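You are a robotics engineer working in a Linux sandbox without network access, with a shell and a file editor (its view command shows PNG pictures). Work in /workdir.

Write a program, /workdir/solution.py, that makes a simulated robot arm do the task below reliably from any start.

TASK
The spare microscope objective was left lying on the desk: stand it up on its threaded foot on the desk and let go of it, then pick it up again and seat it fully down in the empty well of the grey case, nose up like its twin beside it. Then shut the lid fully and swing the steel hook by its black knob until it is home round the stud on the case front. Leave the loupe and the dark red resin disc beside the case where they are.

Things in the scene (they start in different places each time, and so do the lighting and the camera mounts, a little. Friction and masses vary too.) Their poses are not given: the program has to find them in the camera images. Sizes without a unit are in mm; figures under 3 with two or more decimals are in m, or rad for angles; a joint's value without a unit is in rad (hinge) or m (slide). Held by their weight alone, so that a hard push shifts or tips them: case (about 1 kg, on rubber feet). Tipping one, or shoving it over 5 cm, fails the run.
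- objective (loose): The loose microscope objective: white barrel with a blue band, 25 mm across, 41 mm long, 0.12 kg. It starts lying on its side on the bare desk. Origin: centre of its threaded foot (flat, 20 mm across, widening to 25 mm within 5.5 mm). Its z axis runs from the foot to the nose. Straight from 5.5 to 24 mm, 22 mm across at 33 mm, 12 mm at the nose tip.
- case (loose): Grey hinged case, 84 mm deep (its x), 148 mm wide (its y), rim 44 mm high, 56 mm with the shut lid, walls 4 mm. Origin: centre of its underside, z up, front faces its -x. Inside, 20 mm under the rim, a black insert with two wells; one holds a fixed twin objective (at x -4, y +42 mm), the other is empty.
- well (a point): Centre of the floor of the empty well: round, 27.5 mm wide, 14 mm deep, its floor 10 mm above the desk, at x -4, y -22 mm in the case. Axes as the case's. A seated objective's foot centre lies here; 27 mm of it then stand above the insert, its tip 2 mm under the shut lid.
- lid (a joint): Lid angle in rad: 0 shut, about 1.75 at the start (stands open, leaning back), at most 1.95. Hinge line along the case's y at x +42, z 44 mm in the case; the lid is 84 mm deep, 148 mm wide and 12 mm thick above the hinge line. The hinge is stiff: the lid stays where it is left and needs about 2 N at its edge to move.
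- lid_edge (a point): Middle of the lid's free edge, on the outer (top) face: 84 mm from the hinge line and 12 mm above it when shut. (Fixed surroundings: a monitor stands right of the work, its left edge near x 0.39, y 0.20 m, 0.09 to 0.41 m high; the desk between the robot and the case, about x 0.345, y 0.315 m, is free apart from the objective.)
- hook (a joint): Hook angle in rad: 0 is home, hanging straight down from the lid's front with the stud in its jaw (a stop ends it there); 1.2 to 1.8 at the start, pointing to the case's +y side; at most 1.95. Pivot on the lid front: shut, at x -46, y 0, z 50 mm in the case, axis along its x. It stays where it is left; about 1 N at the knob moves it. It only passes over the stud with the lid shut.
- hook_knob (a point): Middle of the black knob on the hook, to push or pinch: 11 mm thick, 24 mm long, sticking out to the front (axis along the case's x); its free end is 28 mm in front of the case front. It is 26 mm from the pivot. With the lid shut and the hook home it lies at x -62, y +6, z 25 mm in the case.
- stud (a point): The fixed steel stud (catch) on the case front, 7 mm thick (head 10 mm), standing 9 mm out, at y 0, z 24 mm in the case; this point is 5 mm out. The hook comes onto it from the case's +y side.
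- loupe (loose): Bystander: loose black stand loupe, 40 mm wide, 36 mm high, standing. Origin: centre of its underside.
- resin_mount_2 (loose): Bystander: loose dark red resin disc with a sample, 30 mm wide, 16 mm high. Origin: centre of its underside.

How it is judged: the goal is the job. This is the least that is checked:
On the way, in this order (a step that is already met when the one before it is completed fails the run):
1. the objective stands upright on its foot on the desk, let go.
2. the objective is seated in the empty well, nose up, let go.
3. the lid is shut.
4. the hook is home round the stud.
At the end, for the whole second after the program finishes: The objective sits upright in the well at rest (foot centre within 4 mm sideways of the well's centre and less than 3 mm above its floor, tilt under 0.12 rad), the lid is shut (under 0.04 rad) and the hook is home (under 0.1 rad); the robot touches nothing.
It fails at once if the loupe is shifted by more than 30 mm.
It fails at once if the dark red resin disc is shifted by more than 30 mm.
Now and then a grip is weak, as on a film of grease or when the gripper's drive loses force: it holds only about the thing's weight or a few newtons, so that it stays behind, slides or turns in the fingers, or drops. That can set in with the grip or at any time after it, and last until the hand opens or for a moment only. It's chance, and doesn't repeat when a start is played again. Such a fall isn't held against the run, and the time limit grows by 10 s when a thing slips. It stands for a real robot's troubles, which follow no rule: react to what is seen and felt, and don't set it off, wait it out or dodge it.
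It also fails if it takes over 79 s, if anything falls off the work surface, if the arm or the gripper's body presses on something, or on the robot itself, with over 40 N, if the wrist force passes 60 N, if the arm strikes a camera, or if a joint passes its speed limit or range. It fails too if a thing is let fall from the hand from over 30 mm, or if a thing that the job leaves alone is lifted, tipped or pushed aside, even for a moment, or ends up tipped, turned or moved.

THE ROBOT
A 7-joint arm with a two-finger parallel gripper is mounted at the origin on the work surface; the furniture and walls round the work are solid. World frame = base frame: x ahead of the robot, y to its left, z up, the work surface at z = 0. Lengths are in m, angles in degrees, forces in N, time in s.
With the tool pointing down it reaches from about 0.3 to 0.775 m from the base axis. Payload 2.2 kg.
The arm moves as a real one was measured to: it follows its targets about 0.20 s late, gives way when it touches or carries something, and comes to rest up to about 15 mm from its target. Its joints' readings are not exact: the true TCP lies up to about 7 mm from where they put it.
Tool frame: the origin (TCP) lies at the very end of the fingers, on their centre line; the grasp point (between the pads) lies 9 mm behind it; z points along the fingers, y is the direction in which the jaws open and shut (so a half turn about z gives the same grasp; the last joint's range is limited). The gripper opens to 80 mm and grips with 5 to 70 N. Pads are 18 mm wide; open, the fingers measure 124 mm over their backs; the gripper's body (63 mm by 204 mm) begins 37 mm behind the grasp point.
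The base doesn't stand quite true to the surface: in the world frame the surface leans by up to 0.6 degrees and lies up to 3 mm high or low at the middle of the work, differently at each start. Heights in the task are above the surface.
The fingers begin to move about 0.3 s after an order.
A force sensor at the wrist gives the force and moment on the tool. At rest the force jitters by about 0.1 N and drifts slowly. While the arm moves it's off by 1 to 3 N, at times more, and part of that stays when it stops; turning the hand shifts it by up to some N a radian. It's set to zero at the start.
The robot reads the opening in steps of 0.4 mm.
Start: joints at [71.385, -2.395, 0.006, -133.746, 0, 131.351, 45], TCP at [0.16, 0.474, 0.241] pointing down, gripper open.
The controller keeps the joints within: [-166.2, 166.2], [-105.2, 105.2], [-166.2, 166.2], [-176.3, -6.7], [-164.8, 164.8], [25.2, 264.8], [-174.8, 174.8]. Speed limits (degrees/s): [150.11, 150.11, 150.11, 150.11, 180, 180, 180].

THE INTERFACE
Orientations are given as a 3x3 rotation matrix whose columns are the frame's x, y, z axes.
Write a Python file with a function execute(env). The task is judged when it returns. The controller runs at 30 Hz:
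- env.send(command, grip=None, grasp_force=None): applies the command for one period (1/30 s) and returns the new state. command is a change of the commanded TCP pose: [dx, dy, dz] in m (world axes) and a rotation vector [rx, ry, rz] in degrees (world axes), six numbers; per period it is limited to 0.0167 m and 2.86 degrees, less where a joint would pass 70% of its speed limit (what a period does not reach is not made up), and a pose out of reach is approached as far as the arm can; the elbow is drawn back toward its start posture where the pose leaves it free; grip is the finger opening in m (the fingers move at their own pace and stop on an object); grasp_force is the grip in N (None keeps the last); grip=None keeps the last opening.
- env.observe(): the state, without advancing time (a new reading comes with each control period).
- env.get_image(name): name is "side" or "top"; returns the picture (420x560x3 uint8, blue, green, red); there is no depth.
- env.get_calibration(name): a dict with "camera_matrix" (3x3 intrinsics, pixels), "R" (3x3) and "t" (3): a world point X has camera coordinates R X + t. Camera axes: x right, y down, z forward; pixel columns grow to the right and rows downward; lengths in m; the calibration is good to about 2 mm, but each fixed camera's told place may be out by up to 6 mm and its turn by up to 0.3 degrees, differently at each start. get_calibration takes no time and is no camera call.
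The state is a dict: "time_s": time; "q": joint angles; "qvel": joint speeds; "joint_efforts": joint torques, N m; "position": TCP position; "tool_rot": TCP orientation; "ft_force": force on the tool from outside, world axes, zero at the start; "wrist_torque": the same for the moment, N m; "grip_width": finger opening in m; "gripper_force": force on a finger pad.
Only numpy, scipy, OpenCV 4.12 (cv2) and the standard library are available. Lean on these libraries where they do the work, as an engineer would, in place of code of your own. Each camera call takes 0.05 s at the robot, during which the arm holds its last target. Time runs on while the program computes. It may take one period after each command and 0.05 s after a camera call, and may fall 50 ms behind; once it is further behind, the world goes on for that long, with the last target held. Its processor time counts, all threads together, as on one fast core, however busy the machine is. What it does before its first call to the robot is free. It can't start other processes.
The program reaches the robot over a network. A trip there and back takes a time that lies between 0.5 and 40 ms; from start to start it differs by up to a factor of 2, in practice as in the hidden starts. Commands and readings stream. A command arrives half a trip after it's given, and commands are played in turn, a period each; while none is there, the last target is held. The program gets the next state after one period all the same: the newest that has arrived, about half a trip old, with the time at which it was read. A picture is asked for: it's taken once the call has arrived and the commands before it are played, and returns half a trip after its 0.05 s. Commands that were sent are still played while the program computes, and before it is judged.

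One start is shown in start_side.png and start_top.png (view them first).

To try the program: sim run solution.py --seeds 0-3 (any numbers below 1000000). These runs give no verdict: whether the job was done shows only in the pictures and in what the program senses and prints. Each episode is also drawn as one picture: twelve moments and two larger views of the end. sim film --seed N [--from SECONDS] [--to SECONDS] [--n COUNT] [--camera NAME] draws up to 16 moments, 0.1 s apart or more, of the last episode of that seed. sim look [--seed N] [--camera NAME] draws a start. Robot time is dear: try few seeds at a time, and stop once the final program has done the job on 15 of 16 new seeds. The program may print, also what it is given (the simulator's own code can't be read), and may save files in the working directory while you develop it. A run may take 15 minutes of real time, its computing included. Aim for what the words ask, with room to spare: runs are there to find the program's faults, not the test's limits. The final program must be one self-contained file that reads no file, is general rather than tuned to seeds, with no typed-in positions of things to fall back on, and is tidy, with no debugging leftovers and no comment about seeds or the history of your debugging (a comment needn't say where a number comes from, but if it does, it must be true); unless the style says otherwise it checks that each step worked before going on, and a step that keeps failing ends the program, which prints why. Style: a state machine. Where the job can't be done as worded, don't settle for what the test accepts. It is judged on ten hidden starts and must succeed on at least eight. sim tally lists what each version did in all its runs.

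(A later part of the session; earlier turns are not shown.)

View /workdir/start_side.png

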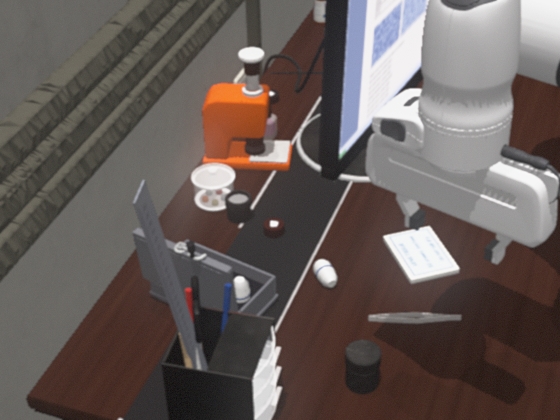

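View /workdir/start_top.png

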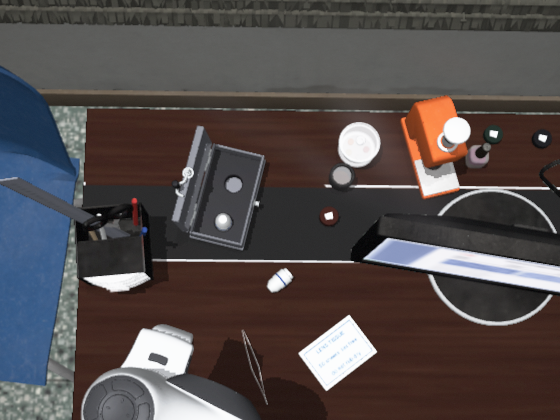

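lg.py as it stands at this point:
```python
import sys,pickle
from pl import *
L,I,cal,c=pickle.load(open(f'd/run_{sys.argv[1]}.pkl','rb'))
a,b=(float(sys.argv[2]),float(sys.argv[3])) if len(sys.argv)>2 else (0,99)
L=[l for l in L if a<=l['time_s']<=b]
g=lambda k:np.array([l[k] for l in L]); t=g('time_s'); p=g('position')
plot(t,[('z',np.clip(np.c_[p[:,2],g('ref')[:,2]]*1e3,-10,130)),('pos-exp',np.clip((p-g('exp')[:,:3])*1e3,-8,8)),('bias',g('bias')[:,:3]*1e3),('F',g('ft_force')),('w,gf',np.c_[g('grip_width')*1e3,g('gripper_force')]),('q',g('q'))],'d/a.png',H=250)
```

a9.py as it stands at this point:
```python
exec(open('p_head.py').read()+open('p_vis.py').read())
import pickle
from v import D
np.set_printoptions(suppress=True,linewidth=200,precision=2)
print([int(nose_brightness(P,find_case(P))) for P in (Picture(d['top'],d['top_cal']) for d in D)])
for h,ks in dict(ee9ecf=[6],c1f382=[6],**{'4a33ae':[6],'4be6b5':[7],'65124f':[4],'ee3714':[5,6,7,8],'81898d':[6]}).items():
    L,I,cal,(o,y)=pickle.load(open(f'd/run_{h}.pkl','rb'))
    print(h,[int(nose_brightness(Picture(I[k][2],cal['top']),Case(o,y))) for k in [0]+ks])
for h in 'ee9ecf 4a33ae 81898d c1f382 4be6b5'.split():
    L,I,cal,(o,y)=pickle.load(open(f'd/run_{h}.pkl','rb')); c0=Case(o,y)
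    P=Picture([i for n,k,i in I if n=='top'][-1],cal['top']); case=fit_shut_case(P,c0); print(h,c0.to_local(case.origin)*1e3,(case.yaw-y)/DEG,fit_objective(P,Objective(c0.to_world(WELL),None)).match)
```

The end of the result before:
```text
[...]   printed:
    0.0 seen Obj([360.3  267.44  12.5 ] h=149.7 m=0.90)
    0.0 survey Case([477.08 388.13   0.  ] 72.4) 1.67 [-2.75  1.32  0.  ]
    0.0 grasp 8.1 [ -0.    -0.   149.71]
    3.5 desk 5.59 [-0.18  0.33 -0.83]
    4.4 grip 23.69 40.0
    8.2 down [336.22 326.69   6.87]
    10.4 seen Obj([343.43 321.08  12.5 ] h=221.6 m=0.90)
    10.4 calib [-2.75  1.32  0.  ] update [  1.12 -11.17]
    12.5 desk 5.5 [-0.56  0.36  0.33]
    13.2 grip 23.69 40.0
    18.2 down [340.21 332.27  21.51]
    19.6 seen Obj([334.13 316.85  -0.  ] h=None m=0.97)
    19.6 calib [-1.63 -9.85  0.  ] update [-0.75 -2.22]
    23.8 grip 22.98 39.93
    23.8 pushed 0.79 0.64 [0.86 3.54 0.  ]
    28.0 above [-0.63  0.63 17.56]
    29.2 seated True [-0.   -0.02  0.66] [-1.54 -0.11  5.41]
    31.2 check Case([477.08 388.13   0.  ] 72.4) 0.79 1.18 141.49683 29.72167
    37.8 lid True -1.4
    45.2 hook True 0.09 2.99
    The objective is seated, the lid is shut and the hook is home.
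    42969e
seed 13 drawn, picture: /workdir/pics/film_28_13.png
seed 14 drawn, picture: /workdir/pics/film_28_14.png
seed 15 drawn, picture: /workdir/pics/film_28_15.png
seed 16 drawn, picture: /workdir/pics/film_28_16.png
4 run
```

```bash
cd /workdir; cat > fin.py <<'E'
exec(open('p_head.py').read()+open('p_vis.py').read())
import pickle,sys
T=[]
for h in sys.argv[1:]:
    L,I,cal,(o,y)=pickle.load(open(f'd/run_{h}.pkl','rb')); case=Case(o,y); tops=[i for n,k,i in I if n=='top']
    P=Picture(tops[-2],cal['top']); c=P.project(case.to_world([-.01,0,.04])).astype(int)-(62,70)
    a=cv2.resize(tops[-2][c[1]:c[1]+140,c[0]:c[0]+124],(480,540),interpolation=cv2.INTER_CUBIC)
    P=Picture(tops[-1],cal['top']); case=fit_shut_case(P,case)
    b=cv2.resize(tops[-1][c[1]:c[1]+140,c[0]:c[0]+124],(240,280),interpolation=cv2.INTER_CUBIC)
    X,Y=np.meshgrid(np.arange(-34,-82,-.2),np.arange(-20,36,.2)); z=P.sample(P.project(case.to_world(np.stack([X,Y,X*0+25],-1)*MM)))
    z=cv2.cvtColor(np.clip((z-np.median(z[:,130:]))*5+150,0,255).astype('u1'),8)
    for yy in (.5,11.5): cv2.line(z,(110,int((yy+20)*5)),(220,int((yy+20)*5)),(0,0,255))
    cv2.putText(a,h,(5,15),0,.5,(0,255,0)); T.append(np.vstack([a,np.hstack([b,z])]))
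while len(T)%4: T.append(T[0]*0)
cv2.imwrite('d/z.png',np.vstack([np.hstack(T[i:i+4]) for i in range(0,len(T),4)]))
E
python3 fin.py 8601b0 22ad3f 97ecfb 42969e; python3 lg.py 42969e
```

View /workdir/d/z.png

View /workdir/d/a.png

View /workdir/pics/film_28_16.png

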